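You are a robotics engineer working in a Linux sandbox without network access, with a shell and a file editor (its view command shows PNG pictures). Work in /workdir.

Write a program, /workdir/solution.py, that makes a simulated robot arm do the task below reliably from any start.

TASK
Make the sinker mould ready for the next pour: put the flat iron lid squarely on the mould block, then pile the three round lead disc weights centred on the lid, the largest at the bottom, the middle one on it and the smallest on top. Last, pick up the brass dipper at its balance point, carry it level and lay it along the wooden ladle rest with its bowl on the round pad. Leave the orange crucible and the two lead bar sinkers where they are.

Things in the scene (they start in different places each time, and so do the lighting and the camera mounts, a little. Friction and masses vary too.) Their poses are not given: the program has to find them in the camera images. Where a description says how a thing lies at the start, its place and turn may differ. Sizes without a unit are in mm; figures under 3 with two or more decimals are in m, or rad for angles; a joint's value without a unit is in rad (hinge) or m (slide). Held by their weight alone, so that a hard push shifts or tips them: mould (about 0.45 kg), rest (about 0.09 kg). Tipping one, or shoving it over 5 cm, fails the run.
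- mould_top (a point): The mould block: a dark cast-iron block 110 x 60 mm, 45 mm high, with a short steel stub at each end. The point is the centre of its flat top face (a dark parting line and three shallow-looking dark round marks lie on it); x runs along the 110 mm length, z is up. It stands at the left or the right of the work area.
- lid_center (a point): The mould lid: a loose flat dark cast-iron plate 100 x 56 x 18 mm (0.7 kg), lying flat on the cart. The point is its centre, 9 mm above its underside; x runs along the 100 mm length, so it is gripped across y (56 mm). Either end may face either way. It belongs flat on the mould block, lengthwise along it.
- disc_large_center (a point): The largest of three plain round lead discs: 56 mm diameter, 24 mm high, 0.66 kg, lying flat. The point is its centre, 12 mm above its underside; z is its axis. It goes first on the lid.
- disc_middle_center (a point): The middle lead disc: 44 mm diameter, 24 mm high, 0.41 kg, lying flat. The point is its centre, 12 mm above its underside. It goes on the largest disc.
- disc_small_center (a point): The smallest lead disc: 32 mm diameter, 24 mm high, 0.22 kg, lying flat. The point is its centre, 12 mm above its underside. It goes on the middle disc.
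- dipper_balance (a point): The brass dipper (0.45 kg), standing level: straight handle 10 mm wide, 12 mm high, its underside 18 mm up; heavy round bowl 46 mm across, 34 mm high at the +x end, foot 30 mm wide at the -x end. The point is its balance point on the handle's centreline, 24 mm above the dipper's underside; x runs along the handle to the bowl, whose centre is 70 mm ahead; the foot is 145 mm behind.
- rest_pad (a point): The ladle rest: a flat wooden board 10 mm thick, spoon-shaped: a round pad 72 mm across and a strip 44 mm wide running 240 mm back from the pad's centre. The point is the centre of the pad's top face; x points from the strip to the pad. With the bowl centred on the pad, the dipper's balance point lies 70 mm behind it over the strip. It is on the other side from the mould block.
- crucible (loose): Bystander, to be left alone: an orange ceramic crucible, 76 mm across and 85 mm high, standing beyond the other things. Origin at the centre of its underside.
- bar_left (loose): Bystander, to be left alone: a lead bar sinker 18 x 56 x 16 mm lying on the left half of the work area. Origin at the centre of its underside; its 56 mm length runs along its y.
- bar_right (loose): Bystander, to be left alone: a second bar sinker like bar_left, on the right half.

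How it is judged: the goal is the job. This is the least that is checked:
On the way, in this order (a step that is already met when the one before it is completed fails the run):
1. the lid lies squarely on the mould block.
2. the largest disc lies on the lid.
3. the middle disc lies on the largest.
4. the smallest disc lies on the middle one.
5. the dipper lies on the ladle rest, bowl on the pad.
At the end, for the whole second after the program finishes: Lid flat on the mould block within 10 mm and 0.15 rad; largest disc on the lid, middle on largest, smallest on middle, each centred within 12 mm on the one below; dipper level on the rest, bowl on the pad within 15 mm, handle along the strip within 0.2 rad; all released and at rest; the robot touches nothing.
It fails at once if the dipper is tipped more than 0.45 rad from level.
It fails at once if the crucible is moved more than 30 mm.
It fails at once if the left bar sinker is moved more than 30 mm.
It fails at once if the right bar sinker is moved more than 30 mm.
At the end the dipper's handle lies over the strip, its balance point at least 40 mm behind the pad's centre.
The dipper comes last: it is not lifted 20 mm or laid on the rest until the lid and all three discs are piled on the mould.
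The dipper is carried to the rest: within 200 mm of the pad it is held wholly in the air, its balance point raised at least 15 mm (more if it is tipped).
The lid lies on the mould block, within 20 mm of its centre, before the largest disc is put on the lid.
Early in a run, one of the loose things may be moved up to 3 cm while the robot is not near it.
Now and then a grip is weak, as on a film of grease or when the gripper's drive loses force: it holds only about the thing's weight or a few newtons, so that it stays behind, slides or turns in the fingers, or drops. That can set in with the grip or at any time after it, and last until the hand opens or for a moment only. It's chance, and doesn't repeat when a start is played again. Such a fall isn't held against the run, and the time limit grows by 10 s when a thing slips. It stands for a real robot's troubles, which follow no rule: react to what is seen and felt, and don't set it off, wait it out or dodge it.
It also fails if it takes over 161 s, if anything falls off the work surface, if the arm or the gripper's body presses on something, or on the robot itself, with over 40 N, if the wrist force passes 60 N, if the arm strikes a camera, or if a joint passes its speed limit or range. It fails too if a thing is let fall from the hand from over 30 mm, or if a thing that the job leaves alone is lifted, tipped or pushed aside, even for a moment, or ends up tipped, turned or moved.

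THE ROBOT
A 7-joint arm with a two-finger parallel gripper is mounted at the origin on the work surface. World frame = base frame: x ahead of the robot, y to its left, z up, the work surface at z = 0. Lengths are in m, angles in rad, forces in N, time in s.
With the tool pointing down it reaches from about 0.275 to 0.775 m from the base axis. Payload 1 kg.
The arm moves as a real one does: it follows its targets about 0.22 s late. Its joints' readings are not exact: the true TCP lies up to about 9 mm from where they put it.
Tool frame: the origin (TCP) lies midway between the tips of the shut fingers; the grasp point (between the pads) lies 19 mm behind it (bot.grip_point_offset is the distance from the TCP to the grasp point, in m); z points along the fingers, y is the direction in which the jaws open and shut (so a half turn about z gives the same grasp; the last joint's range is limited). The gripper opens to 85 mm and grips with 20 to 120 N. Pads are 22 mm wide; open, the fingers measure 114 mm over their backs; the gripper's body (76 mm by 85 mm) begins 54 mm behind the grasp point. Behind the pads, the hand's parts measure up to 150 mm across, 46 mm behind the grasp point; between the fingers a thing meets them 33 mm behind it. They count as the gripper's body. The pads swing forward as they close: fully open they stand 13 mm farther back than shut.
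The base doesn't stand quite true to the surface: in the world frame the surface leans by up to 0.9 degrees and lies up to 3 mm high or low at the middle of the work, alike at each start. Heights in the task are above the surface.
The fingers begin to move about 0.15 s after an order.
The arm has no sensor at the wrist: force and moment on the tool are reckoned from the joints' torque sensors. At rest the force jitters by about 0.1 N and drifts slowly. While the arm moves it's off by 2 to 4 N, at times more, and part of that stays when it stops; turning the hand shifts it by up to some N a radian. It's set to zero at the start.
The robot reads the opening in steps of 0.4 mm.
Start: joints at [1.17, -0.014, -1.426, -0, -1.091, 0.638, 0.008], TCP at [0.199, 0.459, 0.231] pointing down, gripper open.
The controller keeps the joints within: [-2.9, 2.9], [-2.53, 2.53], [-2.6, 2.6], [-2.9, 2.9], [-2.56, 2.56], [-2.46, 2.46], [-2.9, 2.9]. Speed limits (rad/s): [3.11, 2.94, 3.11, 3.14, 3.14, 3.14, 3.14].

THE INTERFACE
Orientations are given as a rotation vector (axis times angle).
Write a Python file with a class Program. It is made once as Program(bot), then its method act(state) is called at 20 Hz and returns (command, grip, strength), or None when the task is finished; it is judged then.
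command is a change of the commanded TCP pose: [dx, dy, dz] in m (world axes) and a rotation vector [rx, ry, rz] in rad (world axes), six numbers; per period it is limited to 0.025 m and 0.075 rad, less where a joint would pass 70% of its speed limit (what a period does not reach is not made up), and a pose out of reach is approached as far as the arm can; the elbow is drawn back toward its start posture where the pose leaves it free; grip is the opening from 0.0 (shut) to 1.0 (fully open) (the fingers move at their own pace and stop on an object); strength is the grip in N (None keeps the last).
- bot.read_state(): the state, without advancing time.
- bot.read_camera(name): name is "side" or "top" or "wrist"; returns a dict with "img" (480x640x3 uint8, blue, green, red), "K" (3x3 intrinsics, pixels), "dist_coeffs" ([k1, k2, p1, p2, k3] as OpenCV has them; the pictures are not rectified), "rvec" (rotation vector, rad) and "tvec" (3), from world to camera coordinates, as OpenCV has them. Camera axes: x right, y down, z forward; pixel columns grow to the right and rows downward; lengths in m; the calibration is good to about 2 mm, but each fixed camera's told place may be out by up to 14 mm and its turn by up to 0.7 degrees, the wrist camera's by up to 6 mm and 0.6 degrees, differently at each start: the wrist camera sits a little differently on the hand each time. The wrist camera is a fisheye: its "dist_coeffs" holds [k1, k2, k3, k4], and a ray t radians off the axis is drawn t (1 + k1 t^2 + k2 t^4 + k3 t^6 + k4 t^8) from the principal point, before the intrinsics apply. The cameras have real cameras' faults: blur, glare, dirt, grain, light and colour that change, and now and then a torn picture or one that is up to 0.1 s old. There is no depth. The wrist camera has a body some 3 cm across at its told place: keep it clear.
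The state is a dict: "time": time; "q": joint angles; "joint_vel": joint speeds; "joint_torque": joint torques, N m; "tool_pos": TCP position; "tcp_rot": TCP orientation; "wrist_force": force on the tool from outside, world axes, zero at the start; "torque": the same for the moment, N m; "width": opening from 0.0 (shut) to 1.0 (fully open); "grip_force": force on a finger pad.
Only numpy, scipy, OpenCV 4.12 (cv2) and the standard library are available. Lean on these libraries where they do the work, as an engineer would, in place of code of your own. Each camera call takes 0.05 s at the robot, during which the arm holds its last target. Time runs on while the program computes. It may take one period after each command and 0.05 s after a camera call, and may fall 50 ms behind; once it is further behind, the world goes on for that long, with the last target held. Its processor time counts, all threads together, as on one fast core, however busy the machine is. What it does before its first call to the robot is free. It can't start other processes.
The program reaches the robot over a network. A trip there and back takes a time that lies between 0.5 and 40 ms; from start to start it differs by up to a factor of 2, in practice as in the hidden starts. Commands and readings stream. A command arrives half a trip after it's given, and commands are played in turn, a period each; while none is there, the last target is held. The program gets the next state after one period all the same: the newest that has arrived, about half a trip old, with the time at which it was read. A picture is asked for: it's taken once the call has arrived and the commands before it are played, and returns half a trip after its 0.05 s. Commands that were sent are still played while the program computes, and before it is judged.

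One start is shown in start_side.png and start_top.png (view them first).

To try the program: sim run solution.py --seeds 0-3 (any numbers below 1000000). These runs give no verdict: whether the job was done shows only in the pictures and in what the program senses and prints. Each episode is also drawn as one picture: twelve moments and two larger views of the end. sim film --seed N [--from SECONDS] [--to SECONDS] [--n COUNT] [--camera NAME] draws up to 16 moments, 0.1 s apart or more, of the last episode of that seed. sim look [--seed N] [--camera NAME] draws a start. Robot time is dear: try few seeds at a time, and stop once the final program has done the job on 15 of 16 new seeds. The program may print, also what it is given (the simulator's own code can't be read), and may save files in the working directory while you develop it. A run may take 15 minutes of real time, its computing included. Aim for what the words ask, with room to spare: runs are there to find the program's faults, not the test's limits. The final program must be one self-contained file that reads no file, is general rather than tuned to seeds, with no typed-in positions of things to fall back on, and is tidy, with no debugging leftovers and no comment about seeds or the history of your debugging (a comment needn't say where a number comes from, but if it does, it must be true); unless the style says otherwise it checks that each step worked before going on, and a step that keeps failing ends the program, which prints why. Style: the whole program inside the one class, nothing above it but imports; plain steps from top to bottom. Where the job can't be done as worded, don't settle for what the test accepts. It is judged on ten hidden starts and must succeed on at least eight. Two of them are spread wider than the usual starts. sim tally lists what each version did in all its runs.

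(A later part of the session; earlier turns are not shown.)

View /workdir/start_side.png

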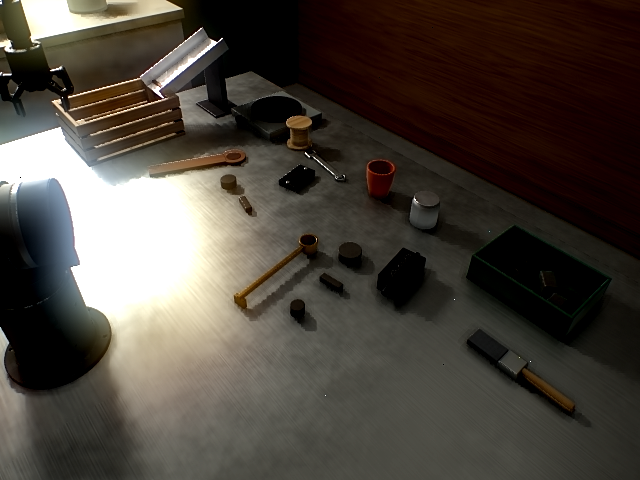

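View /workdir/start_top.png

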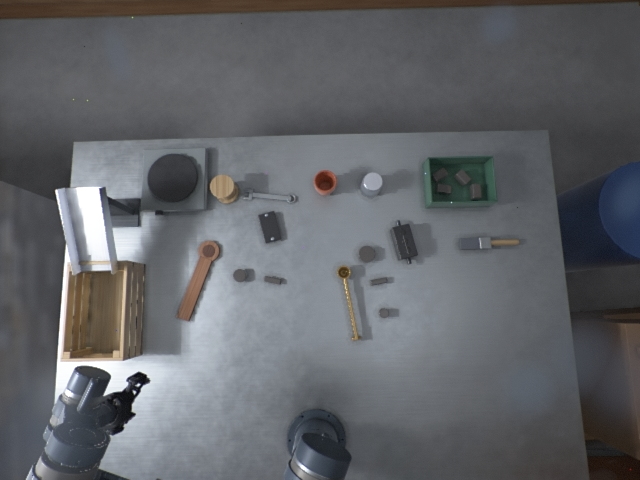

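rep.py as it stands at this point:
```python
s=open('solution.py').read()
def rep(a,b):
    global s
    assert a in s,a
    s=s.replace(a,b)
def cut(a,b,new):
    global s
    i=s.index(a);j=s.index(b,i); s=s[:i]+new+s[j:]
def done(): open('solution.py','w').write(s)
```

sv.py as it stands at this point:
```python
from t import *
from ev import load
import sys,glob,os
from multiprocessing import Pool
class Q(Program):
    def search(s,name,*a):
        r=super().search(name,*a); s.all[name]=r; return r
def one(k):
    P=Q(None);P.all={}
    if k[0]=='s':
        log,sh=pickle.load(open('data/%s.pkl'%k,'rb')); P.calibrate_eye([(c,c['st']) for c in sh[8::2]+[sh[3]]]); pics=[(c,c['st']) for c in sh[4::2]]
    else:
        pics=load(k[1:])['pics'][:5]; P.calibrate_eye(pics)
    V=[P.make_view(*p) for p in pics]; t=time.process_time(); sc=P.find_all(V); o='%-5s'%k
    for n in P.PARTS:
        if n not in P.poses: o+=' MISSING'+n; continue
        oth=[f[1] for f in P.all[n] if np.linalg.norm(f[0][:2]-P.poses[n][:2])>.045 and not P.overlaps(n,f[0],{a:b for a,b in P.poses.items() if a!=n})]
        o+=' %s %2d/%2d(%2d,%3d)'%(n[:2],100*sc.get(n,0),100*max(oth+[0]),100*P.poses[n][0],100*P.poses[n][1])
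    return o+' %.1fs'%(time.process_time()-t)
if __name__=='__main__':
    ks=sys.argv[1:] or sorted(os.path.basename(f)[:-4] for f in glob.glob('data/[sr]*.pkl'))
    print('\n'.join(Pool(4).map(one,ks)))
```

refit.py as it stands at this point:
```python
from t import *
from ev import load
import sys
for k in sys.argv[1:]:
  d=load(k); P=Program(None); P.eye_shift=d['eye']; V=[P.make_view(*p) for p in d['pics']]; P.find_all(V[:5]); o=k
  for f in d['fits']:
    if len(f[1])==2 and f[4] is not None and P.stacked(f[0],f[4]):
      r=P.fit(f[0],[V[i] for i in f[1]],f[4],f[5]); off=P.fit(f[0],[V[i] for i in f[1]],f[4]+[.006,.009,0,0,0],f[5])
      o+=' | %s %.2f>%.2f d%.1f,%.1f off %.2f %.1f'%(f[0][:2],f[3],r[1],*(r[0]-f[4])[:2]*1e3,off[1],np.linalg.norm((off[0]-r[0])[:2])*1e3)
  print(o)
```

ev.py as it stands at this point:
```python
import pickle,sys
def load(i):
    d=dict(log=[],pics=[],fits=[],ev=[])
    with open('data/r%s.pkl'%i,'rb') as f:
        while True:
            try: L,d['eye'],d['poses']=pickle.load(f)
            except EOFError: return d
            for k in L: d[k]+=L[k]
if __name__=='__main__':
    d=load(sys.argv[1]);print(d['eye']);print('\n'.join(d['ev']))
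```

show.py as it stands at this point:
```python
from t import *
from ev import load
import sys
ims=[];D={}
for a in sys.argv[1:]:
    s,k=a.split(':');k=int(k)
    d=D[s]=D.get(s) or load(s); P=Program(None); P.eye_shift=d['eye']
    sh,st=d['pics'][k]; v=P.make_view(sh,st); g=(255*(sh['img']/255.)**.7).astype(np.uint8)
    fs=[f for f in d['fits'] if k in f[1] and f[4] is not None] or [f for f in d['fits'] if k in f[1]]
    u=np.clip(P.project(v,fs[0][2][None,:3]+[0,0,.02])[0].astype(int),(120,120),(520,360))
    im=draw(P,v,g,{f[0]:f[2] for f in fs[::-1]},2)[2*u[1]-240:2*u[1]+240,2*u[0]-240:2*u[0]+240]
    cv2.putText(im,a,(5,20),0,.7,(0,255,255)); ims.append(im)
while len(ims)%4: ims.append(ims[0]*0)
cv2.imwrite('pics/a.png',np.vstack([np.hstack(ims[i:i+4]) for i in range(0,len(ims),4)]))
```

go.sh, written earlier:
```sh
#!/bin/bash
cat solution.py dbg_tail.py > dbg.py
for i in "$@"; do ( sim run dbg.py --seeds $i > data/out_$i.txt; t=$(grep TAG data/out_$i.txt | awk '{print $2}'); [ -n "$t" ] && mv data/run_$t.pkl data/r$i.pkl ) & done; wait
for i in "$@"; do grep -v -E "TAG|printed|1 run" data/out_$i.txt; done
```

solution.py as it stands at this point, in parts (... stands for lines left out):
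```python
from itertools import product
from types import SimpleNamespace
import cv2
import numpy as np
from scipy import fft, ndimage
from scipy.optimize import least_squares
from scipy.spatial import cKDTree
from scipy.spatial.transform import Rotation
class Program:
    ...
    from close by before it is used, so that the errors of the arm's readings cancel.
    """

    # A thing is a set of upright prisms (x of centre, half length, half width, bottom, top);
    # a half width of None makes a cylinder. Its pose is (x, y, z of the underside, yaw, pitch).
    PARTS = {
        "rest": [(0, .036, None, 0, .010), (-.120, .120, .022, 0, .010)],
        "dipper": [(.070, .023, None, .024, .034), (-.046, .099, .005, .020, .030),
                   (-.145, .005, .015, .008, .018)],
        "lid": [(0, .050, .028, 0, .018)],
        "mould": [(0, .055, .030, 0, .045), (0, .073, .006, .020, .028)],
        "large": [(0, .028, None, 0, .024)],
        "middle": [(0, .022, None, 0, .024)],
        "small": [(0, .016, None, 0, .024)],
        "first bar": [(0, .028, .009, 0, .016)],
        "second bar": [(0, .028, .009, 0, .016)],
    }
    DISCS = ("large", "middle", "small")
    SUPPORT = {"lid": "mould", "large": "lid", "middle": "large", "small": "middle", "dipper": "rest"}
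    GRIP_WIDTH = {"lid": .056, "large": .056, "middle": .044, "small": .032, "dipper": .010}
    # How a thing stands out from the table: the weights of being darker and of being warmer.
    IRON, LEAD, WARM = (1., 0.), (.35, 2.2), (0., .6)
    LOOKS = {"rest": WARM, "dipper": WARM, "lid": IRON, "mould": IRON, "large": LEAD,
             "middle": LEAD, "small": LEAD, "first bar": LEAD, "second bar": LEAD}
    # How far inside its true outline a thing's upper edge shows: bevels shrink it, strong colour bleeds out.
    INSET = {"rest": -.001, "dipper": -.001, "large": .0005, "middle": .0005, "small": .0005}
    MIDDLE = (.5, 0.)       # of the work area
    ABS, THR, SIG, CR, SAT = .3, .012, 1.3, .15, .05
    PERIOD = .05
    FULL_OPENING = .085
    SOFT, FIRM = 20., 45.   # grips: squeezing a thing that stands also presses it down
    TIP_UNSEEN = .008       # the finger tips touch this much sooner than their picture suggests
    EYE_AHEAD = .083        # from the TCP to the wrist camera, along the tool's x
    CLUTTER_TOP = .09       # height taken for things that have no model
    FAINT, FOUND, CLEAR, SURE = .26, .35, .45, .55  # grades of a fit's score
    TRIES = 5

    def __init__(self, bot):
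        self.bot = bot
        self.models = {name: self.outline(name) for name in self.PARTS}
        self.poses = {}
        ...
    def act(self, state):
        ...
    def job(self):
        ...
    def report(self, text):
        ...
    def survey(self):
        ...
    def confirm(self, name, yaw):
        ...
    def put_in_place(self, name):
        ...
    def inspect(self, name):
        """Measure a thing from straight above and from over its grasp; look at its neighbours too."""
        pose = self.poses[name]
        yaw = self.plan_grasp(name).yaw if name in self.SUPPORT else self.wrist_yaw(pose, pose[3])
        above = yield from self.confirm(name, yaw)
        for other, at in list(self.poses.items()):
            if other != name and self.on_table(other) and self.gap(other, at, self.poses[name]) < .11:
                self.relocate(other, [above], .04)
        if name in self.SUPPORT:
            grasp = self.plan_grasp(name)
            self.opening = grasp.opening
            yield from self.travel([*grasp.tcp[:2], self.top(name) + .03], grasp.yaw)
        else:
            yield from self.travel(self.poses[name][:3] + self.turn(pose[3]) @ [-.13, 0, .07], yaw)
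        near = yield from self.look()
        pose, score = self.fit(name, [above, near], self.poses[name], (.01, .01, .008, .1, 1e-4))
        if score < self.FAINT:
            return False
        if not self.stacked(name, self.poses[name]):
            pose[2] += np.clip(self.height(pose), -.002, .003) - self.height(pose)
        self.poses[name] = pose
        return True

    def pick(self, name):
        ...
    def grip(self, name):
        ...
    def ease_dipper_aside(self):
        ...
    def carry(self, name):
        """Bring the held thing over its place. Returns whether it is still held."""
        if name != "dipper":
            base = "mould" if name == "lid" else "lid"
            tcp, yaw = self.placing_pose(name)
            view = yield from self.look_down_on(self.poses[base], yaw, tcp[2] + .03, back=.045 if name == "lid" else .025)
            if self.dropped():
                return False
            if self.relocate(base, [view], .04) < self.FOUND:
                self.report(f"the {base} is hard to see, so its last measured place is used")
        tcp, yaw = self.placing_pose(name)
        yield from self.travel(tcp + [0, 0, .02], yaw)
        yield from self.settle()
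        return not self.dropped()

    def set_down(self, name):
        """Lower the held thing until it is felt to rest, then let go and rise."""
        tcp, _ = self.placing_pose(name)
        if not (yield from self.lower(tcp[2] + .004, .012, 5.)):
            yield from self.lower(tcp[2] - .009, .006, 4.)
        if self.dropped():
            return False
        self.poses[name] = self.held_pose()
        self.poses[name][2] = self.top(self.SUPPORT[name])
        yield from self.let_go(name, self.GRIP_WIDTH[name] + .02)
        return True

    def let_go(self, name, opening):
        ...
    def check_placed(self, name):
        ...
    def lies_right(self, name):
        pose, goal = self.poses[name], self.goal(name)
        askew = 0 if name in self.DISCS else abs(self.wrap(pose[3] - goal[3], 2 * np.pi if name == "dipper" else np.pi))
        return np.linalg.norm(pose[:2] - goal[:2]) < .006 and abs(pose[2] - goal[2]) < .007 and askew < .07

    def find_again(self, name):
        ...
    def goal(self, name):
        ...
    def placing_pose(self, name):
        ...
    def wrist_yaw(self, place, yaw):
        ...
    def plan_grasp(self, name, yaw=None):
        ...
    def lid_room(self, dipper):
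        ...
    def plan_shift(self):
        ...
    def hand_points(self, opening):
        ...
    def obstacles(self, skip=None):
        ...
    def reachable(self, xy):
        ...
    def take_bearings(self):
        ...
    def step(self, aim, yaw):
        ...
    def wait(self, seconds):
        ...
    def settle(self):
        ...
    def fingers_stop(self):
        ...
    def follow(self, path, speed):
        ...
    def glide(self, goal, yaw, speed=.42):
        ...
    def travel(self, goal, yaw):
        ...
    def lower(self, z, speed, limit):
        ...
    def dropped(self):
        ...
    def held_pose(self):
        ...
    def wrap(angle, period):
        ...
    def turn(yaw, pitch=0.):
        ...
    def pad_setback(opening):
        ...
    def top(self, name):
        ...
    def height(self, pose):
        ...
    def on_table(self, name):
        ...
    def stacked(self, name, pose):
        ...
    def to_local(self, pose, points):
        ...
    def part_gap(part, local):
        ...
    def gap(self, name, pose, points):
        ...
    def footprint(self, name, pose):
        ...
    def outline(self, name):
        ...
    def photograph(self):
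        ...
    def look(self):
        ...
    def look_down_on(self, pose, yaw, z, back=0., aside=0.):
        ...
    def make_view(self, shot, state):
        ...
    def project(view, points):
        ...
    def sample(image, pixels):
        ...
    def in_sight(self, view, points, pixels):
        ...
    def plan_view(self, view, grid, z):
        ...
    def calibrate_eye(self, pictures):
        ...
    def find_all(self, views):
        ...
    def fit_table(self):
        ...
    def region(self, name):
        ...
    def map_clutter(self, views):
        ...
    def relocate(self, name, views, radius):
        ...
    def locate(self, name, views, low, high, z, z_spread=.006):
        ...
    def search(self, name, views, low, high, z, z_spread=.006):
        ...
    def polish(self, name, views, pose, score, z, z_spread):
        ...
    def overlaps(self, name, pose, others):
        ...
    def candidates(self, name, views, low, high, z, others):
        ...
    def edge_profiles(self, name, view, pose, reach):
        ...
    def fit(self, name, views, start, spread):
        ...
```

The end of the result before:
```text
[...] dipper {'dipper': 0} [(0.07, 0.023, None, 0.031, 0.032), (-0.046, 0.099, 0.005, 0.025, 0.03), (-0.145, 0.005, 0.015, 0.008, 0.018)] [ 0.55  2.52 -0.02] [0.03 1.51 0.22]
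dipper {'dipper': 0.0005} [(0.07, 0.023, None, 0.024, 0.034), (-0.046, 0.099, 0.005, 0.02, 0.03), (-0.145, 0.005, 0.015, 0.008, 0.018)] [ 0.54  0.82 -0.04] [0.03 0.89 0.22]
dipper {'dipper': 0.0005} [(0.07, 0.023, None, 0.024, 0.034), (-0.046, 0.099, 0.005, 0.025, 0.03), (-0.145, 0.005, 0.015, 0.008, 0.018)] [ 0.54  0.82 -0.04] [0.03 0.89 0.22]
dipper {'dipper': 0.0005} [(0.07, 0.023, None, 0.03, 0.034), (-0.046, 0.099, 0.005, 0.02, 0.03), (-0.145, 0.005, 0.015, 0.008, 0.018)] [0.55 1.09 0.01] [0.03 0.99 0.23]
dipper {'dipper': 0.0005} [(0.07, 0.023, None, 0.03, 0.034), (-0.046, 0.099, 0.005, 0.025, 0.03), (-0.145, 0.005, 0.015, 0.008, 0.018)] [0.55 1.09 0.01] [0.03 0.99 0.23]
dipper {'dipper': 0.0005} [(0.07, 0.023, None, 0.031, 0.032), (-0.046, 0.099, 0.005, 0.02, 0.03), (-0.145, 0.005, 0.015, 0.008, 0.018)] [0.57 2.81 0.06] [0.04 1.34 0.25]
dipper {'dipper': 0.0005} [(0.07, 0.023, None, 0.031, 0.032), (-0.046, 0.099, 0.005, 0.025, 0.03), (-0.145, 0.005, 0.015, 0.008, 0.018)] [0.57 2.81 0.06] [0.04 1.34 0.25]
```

```bash
cd /workdir; python3 - <<'E'
from rep import *
rep("(.070, .023, None, .024, .034)","(.070, .023, None, .030, .034)")
rep('"dipper": -.001,','"dipper": .0005,')
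rep("    ABS, THR, SIG, CR, SAT = .3, .012, 1.3, .15, .05\n","")
for a,b in (("self.ABS",".6"),("self.THR",".015"),("self.SIG","1.6"),("self.CR",".15"),("self.SAT",".04")): rep(a,b)
rep(".26, .35, .45, .55",".27, .37, .47, .6")
rep('''            if other != name and self.on_table(other) and self.gap(other, at, self.poses[name]) < .11:''','''            covered = other == "mould" and not self.on_table("lid")
            if other != name and self.on_table(other) and not covered and self.gap(other, at, self.poses[name]) < .11:''')
cut('''            view = yield from self.look_down_on(self.poses[base]''','''        tcp, yaw = self.placing_pose(name)
        yield from self.travel(tcp''','''            views, back = [], .045 if name == "lid" else .025
            for aside in (0., -.09 * np.sign(tcp[1])):
                views.append((yield from self.look_down_on(self.poses[base], yaw, tcp[2] + .03, back, aside)))
                if self.dropped():
                    return False
                score = self.relocate(base, views, .04)
                if score >= (self.CLEAR if name == "lid" else self.FOUND):
                    break
            if score < self.FOUND:
                self.report(f"the {base} is hard to see, so its last measured place is used")
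''')
rep('''        self.poses[name] = self.held_pose()
        self.poses[name][2] = self.top(self.SUPPORT[name])
''','''        pose, seat = self.held_pose(), self.top(self.SUPPORT[name])
        pose[2] = np.clip(pose[2], seat - .005, seat + .005) if name == "lid" else seat
        self.poses[name] = pose
''')
rep("abs(pose[2] - goal[2]) < .007","abs(pose[2] - goal[2]) < (.006 if name == \"dipper\" else .01)")
done()
E
export OMP_NUM_THREADS=1; python3 bench.py ""; python3 sv.py | cut -c1-200; python3 refit.py 2 6 9 100 101 102 103 104
```

```text
{} bad [('dipper', '100', 27, 5), ('dipper', '101', 38, 7), ('mould', '104', 10, 6), ('mould', '105', 8, 6), ('dipper', '3', 37, 5), ('dipper', '3', 41, 6)]
    dipper 0.47/0.60/-0.01 first bar 0.49/0.29/0.25 large 0.61/0.23/0.47 lid 0.50/0.37/0.20 lid^ 0.47/0.47/0.06 middle 0.58/0.28/0.43 mould 0.49/0.56/0.17 rest 0.75/0.42/0.46 small 0.60/0.31/0.43
r100  re 74/44(52,-33) di 58/38(54, -6) li 65/ 0(67,  6) mo 61/22(45, 29) la 62/ 0(50,-15) mi 61/ 0(50, 12) sm 61/ 0(67, -9) fi 68/ 0(58,-15) se 59/ 0(57, 16) 3.3s
r101  re 64/44(56, 41) di 57/38(48,  8) li 69/ 0(53,-13) mo 60/23(62,-24) la 40/19(50, 23) mi 61/ 0(42, -9) sm 69/ 0(43, 16) fi 69/ 0(67, 27) se 60/ 0(48, -2) 5.5s
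r102  re 76/46(56,-30) di 57/36(42,  7) li 45/22(39, 19) mo 62/35(45, 41) la 56/ 0(58, 18) mi 53/ 0(64,-25) sm 50/ 0(47,-12) fi 54/ 0(51,-18) se 44/23(61, 29) 5.5s
r103  re 69/42(54, 35) di 49/32(59, -2) li 68/ 0(52,  5) mo 67/ 0(52,-46) la 60/ 0(52,-24) mi 68/ 0(55,-14) sm 60/ 0(67,  5) fi 57/ 0(49,-11) se 52/ 0(57, 14) 4.9s
r104  re 82/48(49,-34) di 57/40(50, -5) li 68/ 0(56, 17) mo 68/31(61, 35) la 64/ 0(42, 19) mi 63/ 0(43,-19) sm 60/ 0(61,-14) fi 64/ 0(44,  0) se 58/ 0(53,-17) 4.4s
r105  re 74/46(55,-34) di 56/40(46,  4) li 63/ 0(70,  7) mo 67/22(45, 45) la 54/ 0(68, -7) mi 63/ 0(54,-17) sm 58/22(45, 18) fi 58/30(54, 17) se 51/30(50,-11) 3.9s
r11   re 81/ 0(46,-38) di 61/41(47, -4) li 58/ 0(60,  0) mo 59/20(48, 28) la 61/ 0(52,-26) mi 66/ 0(40,-25) sm 66/ 0(50, 13) fi 65/ 0(56,-16) se 63/ 0(59, 15) 3.2s
r14   re 60/38(65, 26) di 63/40(53,  1) li 59/29(51,  8) mo 63/17(51,-43) la 62/33(56, -4) mi 66/30(64, 16) sm 70/ 0(61,-16) fi 59/29(55,-18) se 56/29(54, 15) 3.5s
r15   re 84/50(53,-39) di 55/37(64,  0) li 71/26(59,  6) mo 68/26(56, 34) la 68/ 0(54,-13) mi 71/ 0(44, 27) sm 71/ 0(47, -6) fi 55/36(54,-20) se 46/37(56, 18) 3.9s
r2    re 78/45(49,-28) di 66/37(57,-11) li 61/ 0(63,  6) mo 60/20(43, 34) la 55/ 0(59,-20) mi 40/15(56, 23) sm 57/ 0(46,-17) fi 54/25(49, 15) se 46/36(66,-22) 6.5s
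r3    re 65/41(48, 30) di 60/40(52,  2) li 39/22(44,  6) mo 72/23(56,-29) la 63/ 0(48,-14) mi 54/ 0(58, -5) sm 63/ 0(65, 23) fi 55/25(55, 10) se 55/25(56,-13) 5.4s
r6    re 75/46(62,-37) di 60/38(55, -6) li 52/22(53,  3) mo 62/31(42, 38) la 55/ 0(67, 24) mi 66/ 0(61,-16) sm 46/23(45,-19) fi 63/28(54,-16) se 60/28(52, 16) 5.6s
r9    re 71/43(53, 44) di 65/40(45, -8) li 65/ 0(37, 19) mo 68/23(44,-26) la 54/ 0(68,-14) mi 49/ 0(66, 21) sm 62/ 0(46,-14) fi 56/23(56,-17) se 50/23(57, 13) 3.2s
rc10  re 80/47(54,-25) di 43/38(61,  9) li 67/ 0(53, -9) mo 65/22(63, 33) la 69/ 0(61, 18) mi 61/ 0(66,-20) sm 69/ 0(40, 14) fi 63/ 0(42,-11) se 54/ 0(52, 13) 3.0s
rc11  re 81/ 0(46,-38) di 61/41(47, -4) li 58/ 0(60,  0) mo 59/20(48, 28) la 61/ 0(52,-26) mi 66/ 0(40,-25) sm 66/ 0(50, 13) fi 65/ 0(56,-16) se 63/ 0(59, 15) 4.1s
s10   re 84/49(54,-25) di 50/32(61,  9) li 71/ 0(53, -9) mo 62/ 0(63, 33) la 52/ 0(61, 18) mi 62/ 0(66,-20) sm 68/ 0(40, 14) fi 62/ 0(43,-11) se 61/ 0(52, 13) 2.9s
s11   re 80/15(46,-38) di 62/40(47, -4) li 61/ 0(60,  0) mo 66/26(47, 28) la 78/ 0(52,-26) mi 70/20(40,-25) sm 70/ 0(50, 13) fi 61/ 0(56,-16) se 59/ 0(59, 16) 2.7s
s14   re 49/34(65, 26) di 61/39(54,  1) li 66/23(51,  8) mo 70/28(51,-43) la 67/ 0(56, -4) mi 65/29(64, 16) sm 66/ 0(61,-16) fi 54/33(55,-18) se 46/32(55, 16) 3.9s
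s15   re 77/45(53,-39) di 56/38(64,  0) li 65/ 0(59,  6) mo 65/20(56, 34) la 73/ 0(54,-13) mi 74/ 0(44, 27) sm 73/ 0(47, -6) fi 53/ 0(54,-20) se 53/ 0(56, 17) 4.3s
s2    re 80/49(49,-28) di 61/37(57,-11) li 59/ 0(63,  6) mo 56/22(43, 34) la 44/13(59,-20) mi 40/13(56, 23) sm 53/ 0(47,-17) fi 46/23(66,-22) se 43/35(49, 15) 8.2s
s3    re 67/38(48, 30) di 56/37(52,  2) li 46/32(44,  6) mo 68/ 0(56,-29) la 64/ 0(48,-14) mi 53/ 0(58, -5) sm 67/ 0(65, 23) fi 51/ 0(55, 10) se 50/ 0(56,-13) 3.2s
s6    re 80/49(62,-37) di 61/40(56, -6) li 60/20(53,  3) mo 56/35(42, 38) la 56/25(67, 24) mi 58/23(61,-16) sm 50/ 0(45,-19) fi 64/29(54,-16) se 61/29(52, 16) 4.0s
s9    re 74/44(53, 44) di 61/38(45, -8) li 55/ 0(37, 19) mo 71/16(44,-26) la 58/ 0(68,-14) mi 49/ 0(66, 21) sm 66/ 0(46,-14) fi 45/23(57, 13) se 47/23(56,-17) 5.5s
2 | li 0.48>0.54 d1.1,-0.8 off 0.22 12.6 | la 0.42>0.46 d-0.6,-0.3 off 0.18 11.1 | mi 0.40>0.43 d-0.9,0.8 off 0.27 12.9 | sm 0.45>0.51 d0.2,0.8 off 0.29 10.8 | di 0.46>0.65 d-0.0,0.3 off 0.33 10.4
6 | li 0.49>0.55 d1.1,-0.2 off 0.53 0.3 | la 0.47>0.49 d-1.3,0.5 off 0.18 8.4 | mi 0.44>0.47 d-1.1,0.5 off 0.28 8.7 | sm 0.41>0.45 d-0.2,1.0 off 0.33 7.2 | di 0.40>0.69 d-0.2,-0.0 off 0.34 11.3
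9 | li 0.68>0.73 d0.3,0.0 off 0.53 3.4 | la 0.62>0.64 d-0.6,-1.2 off 0.25 11.0 | mi 0.52>0.54 d-0.4,-0.4 off 0.29 9.8 | sm 0.55>0.58 d0.8,0.1 off 0.27 9.9 | di 0.37>0.66 d1.4,-0.3 off 0.33 10.3
100 | li 0.62>0.68 d0.8,-1.9 off 0.24 12.1 | la 0.51>0.56 d-0.8,0.1 off 0.18 8.9 | mi 0.48>0.54 d-1.4,1.0 off 0.20 11.4 | sm 0.49>0.54 d-0.8,1.1 off 0.28 8.3 | di 0.47>0.61 d0.1,0.1 off 0.36 12.4
101 | li 0.52>0.61 d1.6,-0.7 off 0.19 11.7 | la 0.57>0.61 d-0.9,-0.7 off 0.25 12.7 | mi 0.52>0.57 d-0.9,-0.2 off 0.33 11.6 | sm 0.53>0.56 d-1.7,-0.4 off 0.27 12.7 | di 0.53>0.55 d0.2,0.9 off 0.35 10.6
102 | li 0.46>0.49 d2.3,-0.7 off 0.28 10.9 | la 0.43>0.43 d-1.0,0.4 off 0.20 11.0 | mi 0.44>0.44 d0.1,1.6 off 0.25 6.8 | sm 0.44>0.47 d0.1,0.9 off 0.23 11.1 | di 0.52>0.61 d-0.3,0.8 off 0.29 11.4
103 | li 0.64>0.70 d-0.5,-0.4 off 0.34 8.6 | la 0.51>0.56 d0.2,-0.9 off 0.27 8.7 | mi 0.56>0.59 d-0.1,-0.2 off 0.28 9.5 | sm 0.54>0.57 d-0.7,-0.4 off 0.28 12.4 | di 0.51>0.63 d0.6,0.2 off 0.31 9.0
104 | li 0.52>0.57 d0.1,-0.5 off 0.30 10.2 | li 0.51>0.57 d-0.2,0.0 off 0.20 12.2 | li 0.50>0.56 d-0.1,-0.7 off 0.30 11.3 | la 0.72>0.75 d-0.6,-0.1 off 0.30 10.2 | la 0.62>0.68 d0.3,0.6 off 0.22 10.0 | mi 0.53>0.58 d0.2,-0.1 off 0.25 11.8 | sm 0.56>0.61 d0.7,-0.4 off 0.29 13.8 | sm 0.61>0.62 d0.3,0.0 off 0.26 11.9 | sm 0.53>0.58 d0.5,0.6 off 0.26 12.6 | di 0.53>0.65 d0.0,0.3 off 0.34 11.7
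```

```bash
cd /workdir; python3 - <<'E'
from rep import *
rep('''(.01, .01, .008, .1, 1e-4))
''','''(.01, .01, .008, .1, 1e-4))
        pose, score = self.polish(name, [above, near], pose, score, pose[2], .002)
''')
done()
E
cat solution.py dbg_tail.py inj2.py > dbg2.py; ( sim run dbg2.py --seeds 105 > data/out_105.txt; mv data/run_$(grep TAG data/out_105.txt | awk '{print $2}').pkl data/r105b.pkl ) & ./go.sh 106 107 108; wait; cat data/out_105.txt; for k in 105b 106 107 108; do python3 ev.py $k | grep -E "PLACED|lower.*True"; echo; done
```

```text
seed 106: ran (109.62 s, 2.58 s of it while the program computed)
  peaks (forces smoothed over 0.04 s; joint_speed as a share of its limit): {'wrist_N': 27.47, 'joint_speed': 0.37}
    108.2 s: done
seed 106 drawn, picture: /workdir/pics/film_28_106.png
seed 107: ran (121.1 s, 3.37 s of it while the program computed)
  peaks (forces smoothed over 0.04 s; joint_speed as a share of its limit): {'wrist_N': 25.87, 'joint_speed': 0.54}
    39.2 s: the large slipped from the fingers
    119.7 s: done
seed 107 drawn, picture: /workdir/pics/film_31_107.png
seed 108: ran (109.57 s, 3.47 s of it while the program computed)
  peaks (forces smoothed over 0.04 s; joint_speed as a share of its limit): {'wrist_N': 27.02, 'joint_speed': 0.42}
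    108.3 s: done
seed 108 drawn, picture: /workdir/pics/film_29_108.png
seed 105: stopped at 171.01 s: out of time (171.01 s, 4.94 s of it while the program computed)
  peaks (forces smoothed over 0.04 s; joint_speed as a share of its limit): {'wrist_N': 21.58, 'joint_speed': 0.44}
  printed:
    TAG 370f3c
    21.3 s: the lid slipped from the fingers
    85.1 s: the middle does not lie right
    116.0 s: the small slipped from the fingers
    160.1 s: the dipper does not lie right
seed 105 drawn, picture: /workdir/pics/film_30_105.png
1 run
25.63 PLACED lid False [ 0.243  -0.3782 -0.0493 -0.9793]
40.73 lower to 0.0409 True [0.454  0.4536 0.0525] [ 4.4 -6.1  2.1]
44.42 PLACED lid True [-0.0005  0.0002  0.0009 -0.0033]
60.77 lower to 0.0617 True [0.454  0.4549 0.0728] [ 3.3 -6.1 -2. ]
64.51 PLACED large True [-0.0016  0.0004  0.     -0.3749]
81.38 lower to 0.0878 True [0.4607 0.4486 0.0984] [ 2.3 -6.6  5.4]
85.13 PLACED middle False [ 0.0065 -0.0034  0.      0.0002]
99.11 lower to 0.0878 True [0.4544 0.4546 0.0973] [ 2.8 -3.9  0.1]
102.85 PLACED middle True [-0.0008  0.005   0.     -0.048 ]
119.79 PLACED small False [ 0.0012 -0.0126  0.0001 -0.0423]
133.52 lower to 0.1133 True [0.454  0.4551 0.1228] [ 4.2 -3.8  3.8]
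137.22 PLACED small True [-0.0012  0.0032  0.0001  0.0014]
156.39 lower to 0.0134 True [ 0.4878 -0.3384  0.0228] [ 2.8 -3.2  5.3]
160.08 PLACED dipper False [ 0.0029  0.0085 -0.0001  0.0244]

26.27 lower to 0.0363 True [ 0.5367 -0.3545  0.0486] [ 2.6 -1.5  2.1]
29.89 PLACED lid True [ 0.0021 -0.0004  0.0018 -0.0101]
45.62 lower to 0.0578 True [ 0.5389 -0.355   0.0687] [ 2.9 -0.8 -1.1]
49.24 PLACED large True [ 0.0005 -0.0007  0.     -0.0007]
64.46 lower to 0.0839 True [ 0.5379 -0.3549  0.0942] [ 1.1 -1.1  2. ]
68.13 PLACED middle True [ 0.0006  0.0002 -0.0001 -0.0004]
82.66 lower to 0.1093 True [ 0.5376 -0.355   0.1173] [ 2.9 -2.2  4.1]
86.38 PLACED small True [-0.0002  0.0001  0.      0.6248]
104.49 lower to 0.0203 True [0.4779 0.3157 0.0273] [ 3.8 -2.9  5.6]
108.22 PLACED dipper True [-0.0004  0.0019  0.0001 -0.0013]

26.23 lower to 0.0397 True [0.5141 0.3008 0.052 ] [-0.1 -0.1  0.6]
29.78 PLACED lid True [-0.0008 -0.0008  0.002   0.0091]
43.22 PLACED large False [-0.1248 -0.5492 -0.0657 -0.2466]
58.44 lower to 0.0614 True [0.5131 0.3008 0.0718] [-1.8 -0.9  0.5]
62.05 PLACED large True [-0.     -0.0002  0.0001  0.0002]
75.66 lower to 0.0876 True [0.5142 0.3012 0.0984] [-1.4 -1.2  1.3]
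79.21 PLACED middle True [-0.0024  0.0013  0.      0.0003]
93.91 lower to 0.1129 True [0.514  0.3013 0.1246] [-0.6 -0.7  4.4]
97.47 PLACED small True [-0.0022  0.0015  0.      0.0001]
116.02 lower to 0.0138 True [ 0.4675 -0.3604  0.0212] [-0.6  2.1  4.5]
119.72 PLACED dipper True [-0.001   0.0015 -0.     -0.0113]

26.14 lower to 0.0404 True [0.5237 0.2477 0.0526] [ 0.8 -1.7  1.6]
29.84 PLACED lid True [ 0.0011 -0.001   0.0015  0.0094]
45.12 lower to 0.0613 True [0.5252 0.2475 0.0724] [ 0.5 -5.   0.4]
48.82 PLACED large True [0.0009 0.0003 0.0001 0.1256]
63.89 lower to 0.0877 True [0.5253 0.2473 0.0986] [ 0.3 -3.7  1.3]
67.54 PLACED middle True [0.0008 0.0006 0.0001 0.0005]
82.43 lower to 0.1131 True [0.525  0.2469 0.1237] [ 1.6 -4.   2.6]
86.15 PLACED small True [-0.0007  0.0006  0.0001 -0.0001]
104.49 lower to 0.0121 True [ 0.4219 -0.339   0.0201] [0.7 1.6 5. ]
108.26 PLACED dipper True [ 0.0025 -0.0001  0.0001  0.0017]
```

```bash
cd /workdir; python3 ev.py 105b | awk '$1>84 && $1<138' | grep -E "fit|locate" | cut -c1-140 | awk '{k=$3 $4 $5} k!=p||/locate/{print} {p=k}' ; python3 show.py 105b:23 105b:24 105b:25 105b:26 105b:27 105b:28 105b:29 105b:22
```

View /workdir/pics/a.png

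```text
85.13 fit middle [23, 24] [0.4606 0.4516 0.0929 0.0489] d [0.0002 0.0031 0.     0.0001] 0.51
85.13 locate middle [23, 24] [0.4606 0.4523 0.0929 0.0006] 0.54 [0.52, 0.43, 0.42]
86.87 fit middle [25] [0.462  0.4499 0.0929 0.0489] d [ 0.0014 -0.0017  0.      0.    ] 0.7
88.39 fit middle [25, 26] [0.4615 0.4498 0.093  0.0491] d [-0.0005 -0.0001  0.0001  0.0002] 0.58
95.06 fit lid [27] [0.4541 0.4546 0.0509 0.049 ] d [ 0.0001 -0.0004  0.      0.0003] 0.5
95.06 locate lid [27] [0.4496 0.4875 0.0509 0.0536] 0.16 [0.15]
95.06 fit lid [27] [0.4265 0.4834 0.0509 0.0191] d [ 0.0009 -0.0029 -0.     -0.0344] 0.11
95.06 fit lid [27] [0.4372 0.484  0.0509 0.028 ] d [ 0.0035 -0.0026 -0.     -0.0256] 0.15
95.06 fit lid [27] [0.4388 0.4866 0.0509 0.0461] d [-0.0028 -0.0005  0.     -0.0074] 0.13
95.06 fit lid [27] [0.4527 0.4873 0.0509 0.0646] d [-0.0049 -0.0006  0.      0.011 ] 0.14
95.06 fit lid [27] [0.4628 0.4871 0.0509 0.0763] d [-0.0027 -0.0012 -0.      0.0227] 0.13
95.06 fit lid [27] [0.4763 0.4893 0.0509 0.0742] d [0.0027 0.0006 0.     0.0206] 0.12
95.06 fit lid [27] [ 0.4516  0.462   0.0509 -0.0018] d [ 0.0007 -0.0015  0.     -0.0553] 0.28
95.06 fit lid [27] [0.4504 0.473  0.0509 0.0309] d [-0.      0.0015 -0.     -0.0227] 0.17
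95.06 fit lid [27] [0.4506 0.4769 0.0509 0.0531] d [ 0.0006 -0.0026  0.     -0.0005] 0.23
95.06 fit lid [27] [0.4484 0.4908 0.0509 0.1299] d [-0.0008 -0.0047 -0.      0.0763] 0.16
95.06 fit lid [27] [0.4509 0.5061 0.0509 0.0092] d [ 0.0022  0.0026 -0.     -0.0443] 0.16
95.06 fit lid [27] [ 0.4509  0.5154  0.0509 -0.0744] d [ 0.0026  0.004  -0.     -0.128 ] 0.2
102.85 fit middle [28, 29] [0.4525 0.4555 0.0929 0.098 ] d [-0.0017  0.0009  0.0001  0.0001] 0.46
102.85 locate middle [28, 29] [0.4534 0.4596 0.0929 0.001 ] 0.55 [0.55, 0.46, 0.45]
104.72 fit small [30] [ 0.4533  0.1899  0.0041 -0.0002] d [0.0017 0.0014 0.     0.    ] 0.7
104.72 fit first bar [30] [ 0.5455  0.1821  0.0034 -1.5843] d [ 0.0008  0.0035 -0.     -0.0116] 0.56
104.72 locate first bar [30] [ 0.5455  0.1822  0.0034 -1.5875] 0.56 []
106.34 fit small [30, 31] [ 0.4533  0.1902  0.0033 -0.0002] d [-0.      0.0002 -0.0008 -0.    ] 0.56
113.84 fit lid [32] [0.4539 0.4551 0.051  0.0437] d [-0.0002  0.0005  0.0001 -0.0054] 0.54
113.84 locate lid [32] [0.4677 0.4318 0.0509 0.7595] 0.25 [0.2]
113.84 fit lid [32] [0.4549 0.4263 0.0509 0.6785] d [ 0.0046  0.011  -0.     -0.081 ] 0.21
113.84 fit lid [32] [0.4574 0.428  0.0509 0.7133] d [ 0.0013  0.0071 -0.     -0.0462] 0.21
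113.84 fit lid [32] [0.4654 0.4299 0.0509 0.7155] d [ 0.0036  0.0035 -0.     -0.044 ] 0.25
113.84 fit lid [32] [0.4688 0.4386 0.0509 0.7878] d [-0.0047  0.0012 -0.      0.0283] 0.26
113.84 fit lid [32] [0.4709 0.4389 0.0509 0.7212] d [-0.0084 -0.004  -0.     -0.0383] 0.23
113.84 fit lid [32] [0.4815 0.4528 0.0509 0.8401] d [-0.0035  0.0044 -0.      0.0806] 0.2
113.84 fit lid [32] [0.484  0.4169 0.0509 0.7957] d [-0.0002  0.0025 -0.      0.0362] 0.12
113.84 fit lid [32] [0.4802 0.4198 0.0509 0.6956] d [ 0.0015 -0.0005  0.     -0.0639] 0.12
113.84 fit lid [32] [0.4683 0.4326 0.0509 0.7841] d [-0.0048  0.0066 -0.      0.0246] 0.24
113.84 fit lid [32] [0.4627 0.4372 0.0509 0.8187] d [ 0.0006 -0.0004 -0.      0.0592] 0.25
113.84 fit lid [32] [0.4542 0.4468 0.0509 0.7454] d [-0.0025  0.0034  0.     -0.0141] 0.27
113.84 fit lid [32] [0.4536 0.4481 0.0509 0.7734] d [ 0.0025 -0.0011  0.      0.0139] 0.28
119.79 locate small [33, 34] [ 0.4569  0.3733  0.0025 -0.0001] 0.15 [0.15, 0.15, 0.13]
119.79 locate small [33, 34] [0.4551 0.4425 0.117  0.0014] 0.68 [0.65, 0.65, 0.65]
121.33 fit small [35] [0.4555 0.4431 0.117  0.0014] d [0.0003 0.0006 0.     0.    ] 0.78
122.84 fit small [35, 36] [0.4551 0.443  0.1171 0.0015] d [-0.0004 -0.0001  0.0001  0.0001] 0.62
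129.57 fit lid [37] [0.454  0.4548 0.051  0.0446] d [ 0.0001 -0.0003  0.0001  0.0009] 0.55
129.57 locate lid [37] [0.4657 0.4296 0.051  0.7168] 0.25 [0.21]
129.57 fit lid [37] [0.4511 0.4212 0.051  0.6826] d [ 0.0035  0.0074 -0.     -0.0342] 0.15
129.57 fit lid [37] [0.457  0.4239 0.051  0.5934] d [ 0.0034  0.0048 -0.     -0.1233] 0.2
129.57 fit lid [37] [0.4654 0.4297 0.051  0.7091] d [ 0.0056  0.0054 -0.     -0.0077] 0.25
129.57 fit lid [37] [0.4685 0.4326 0.051  0.7111] d [-0.0033 -0.0022  0.     -0.0056] 0.23
129.57 fit lid [37] [0.4706 0.438  0.051  0.7822] d [-0.0072 -0.0021 -0.      0.0654] 0.26
129.57 fit lid [37] [0.4821 0.4513 0.051  0.819 ] d [-0.0017  0.006  -0.      0.1022] 0.19
129.57 fit lid [37] [0.4858 0.4124 0.051  0.711 ] d [ 0.0043  0.001   0.     -0.0058] 0.1
129.57 fit lid [37] [0.4818 0.4178 0.051  0.7439] d [ 0.0055  0.0003 -0.      0.0271] 0.12
129.57 fit lid [37] [0.4658 0.4294 0.051  0.7207] d [-0.0052  0.0059 -0.      0.004 ] 0.24
129.57 fit lid [37] [0.4638 0.4353 0.051  0.8665] d [ 0.0034 -0.0003  0.      0.1497] 0.24
129.57 fit lid [37] [0.4539 0.4449 0.051  0.6729] d [-0.0013  0.0033  0.     -0.0438] 0.23
129.57 fit lid [37] [0.4541 0.4469 0.051  0.741 ] d [ 0.0042 -0.0008  0.      0.0242] 0.27
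137.22 fit small [38, 39] [0.4528 0.4581 0.117  0.046 ] d [-0.0009  0.003   0.0001  0.0002] 0.54
137.22 locate small [38, 39] [0.4527 0.4584 0.117  0.0017] 0.55 [0.55, 0.54, 0.48]
```

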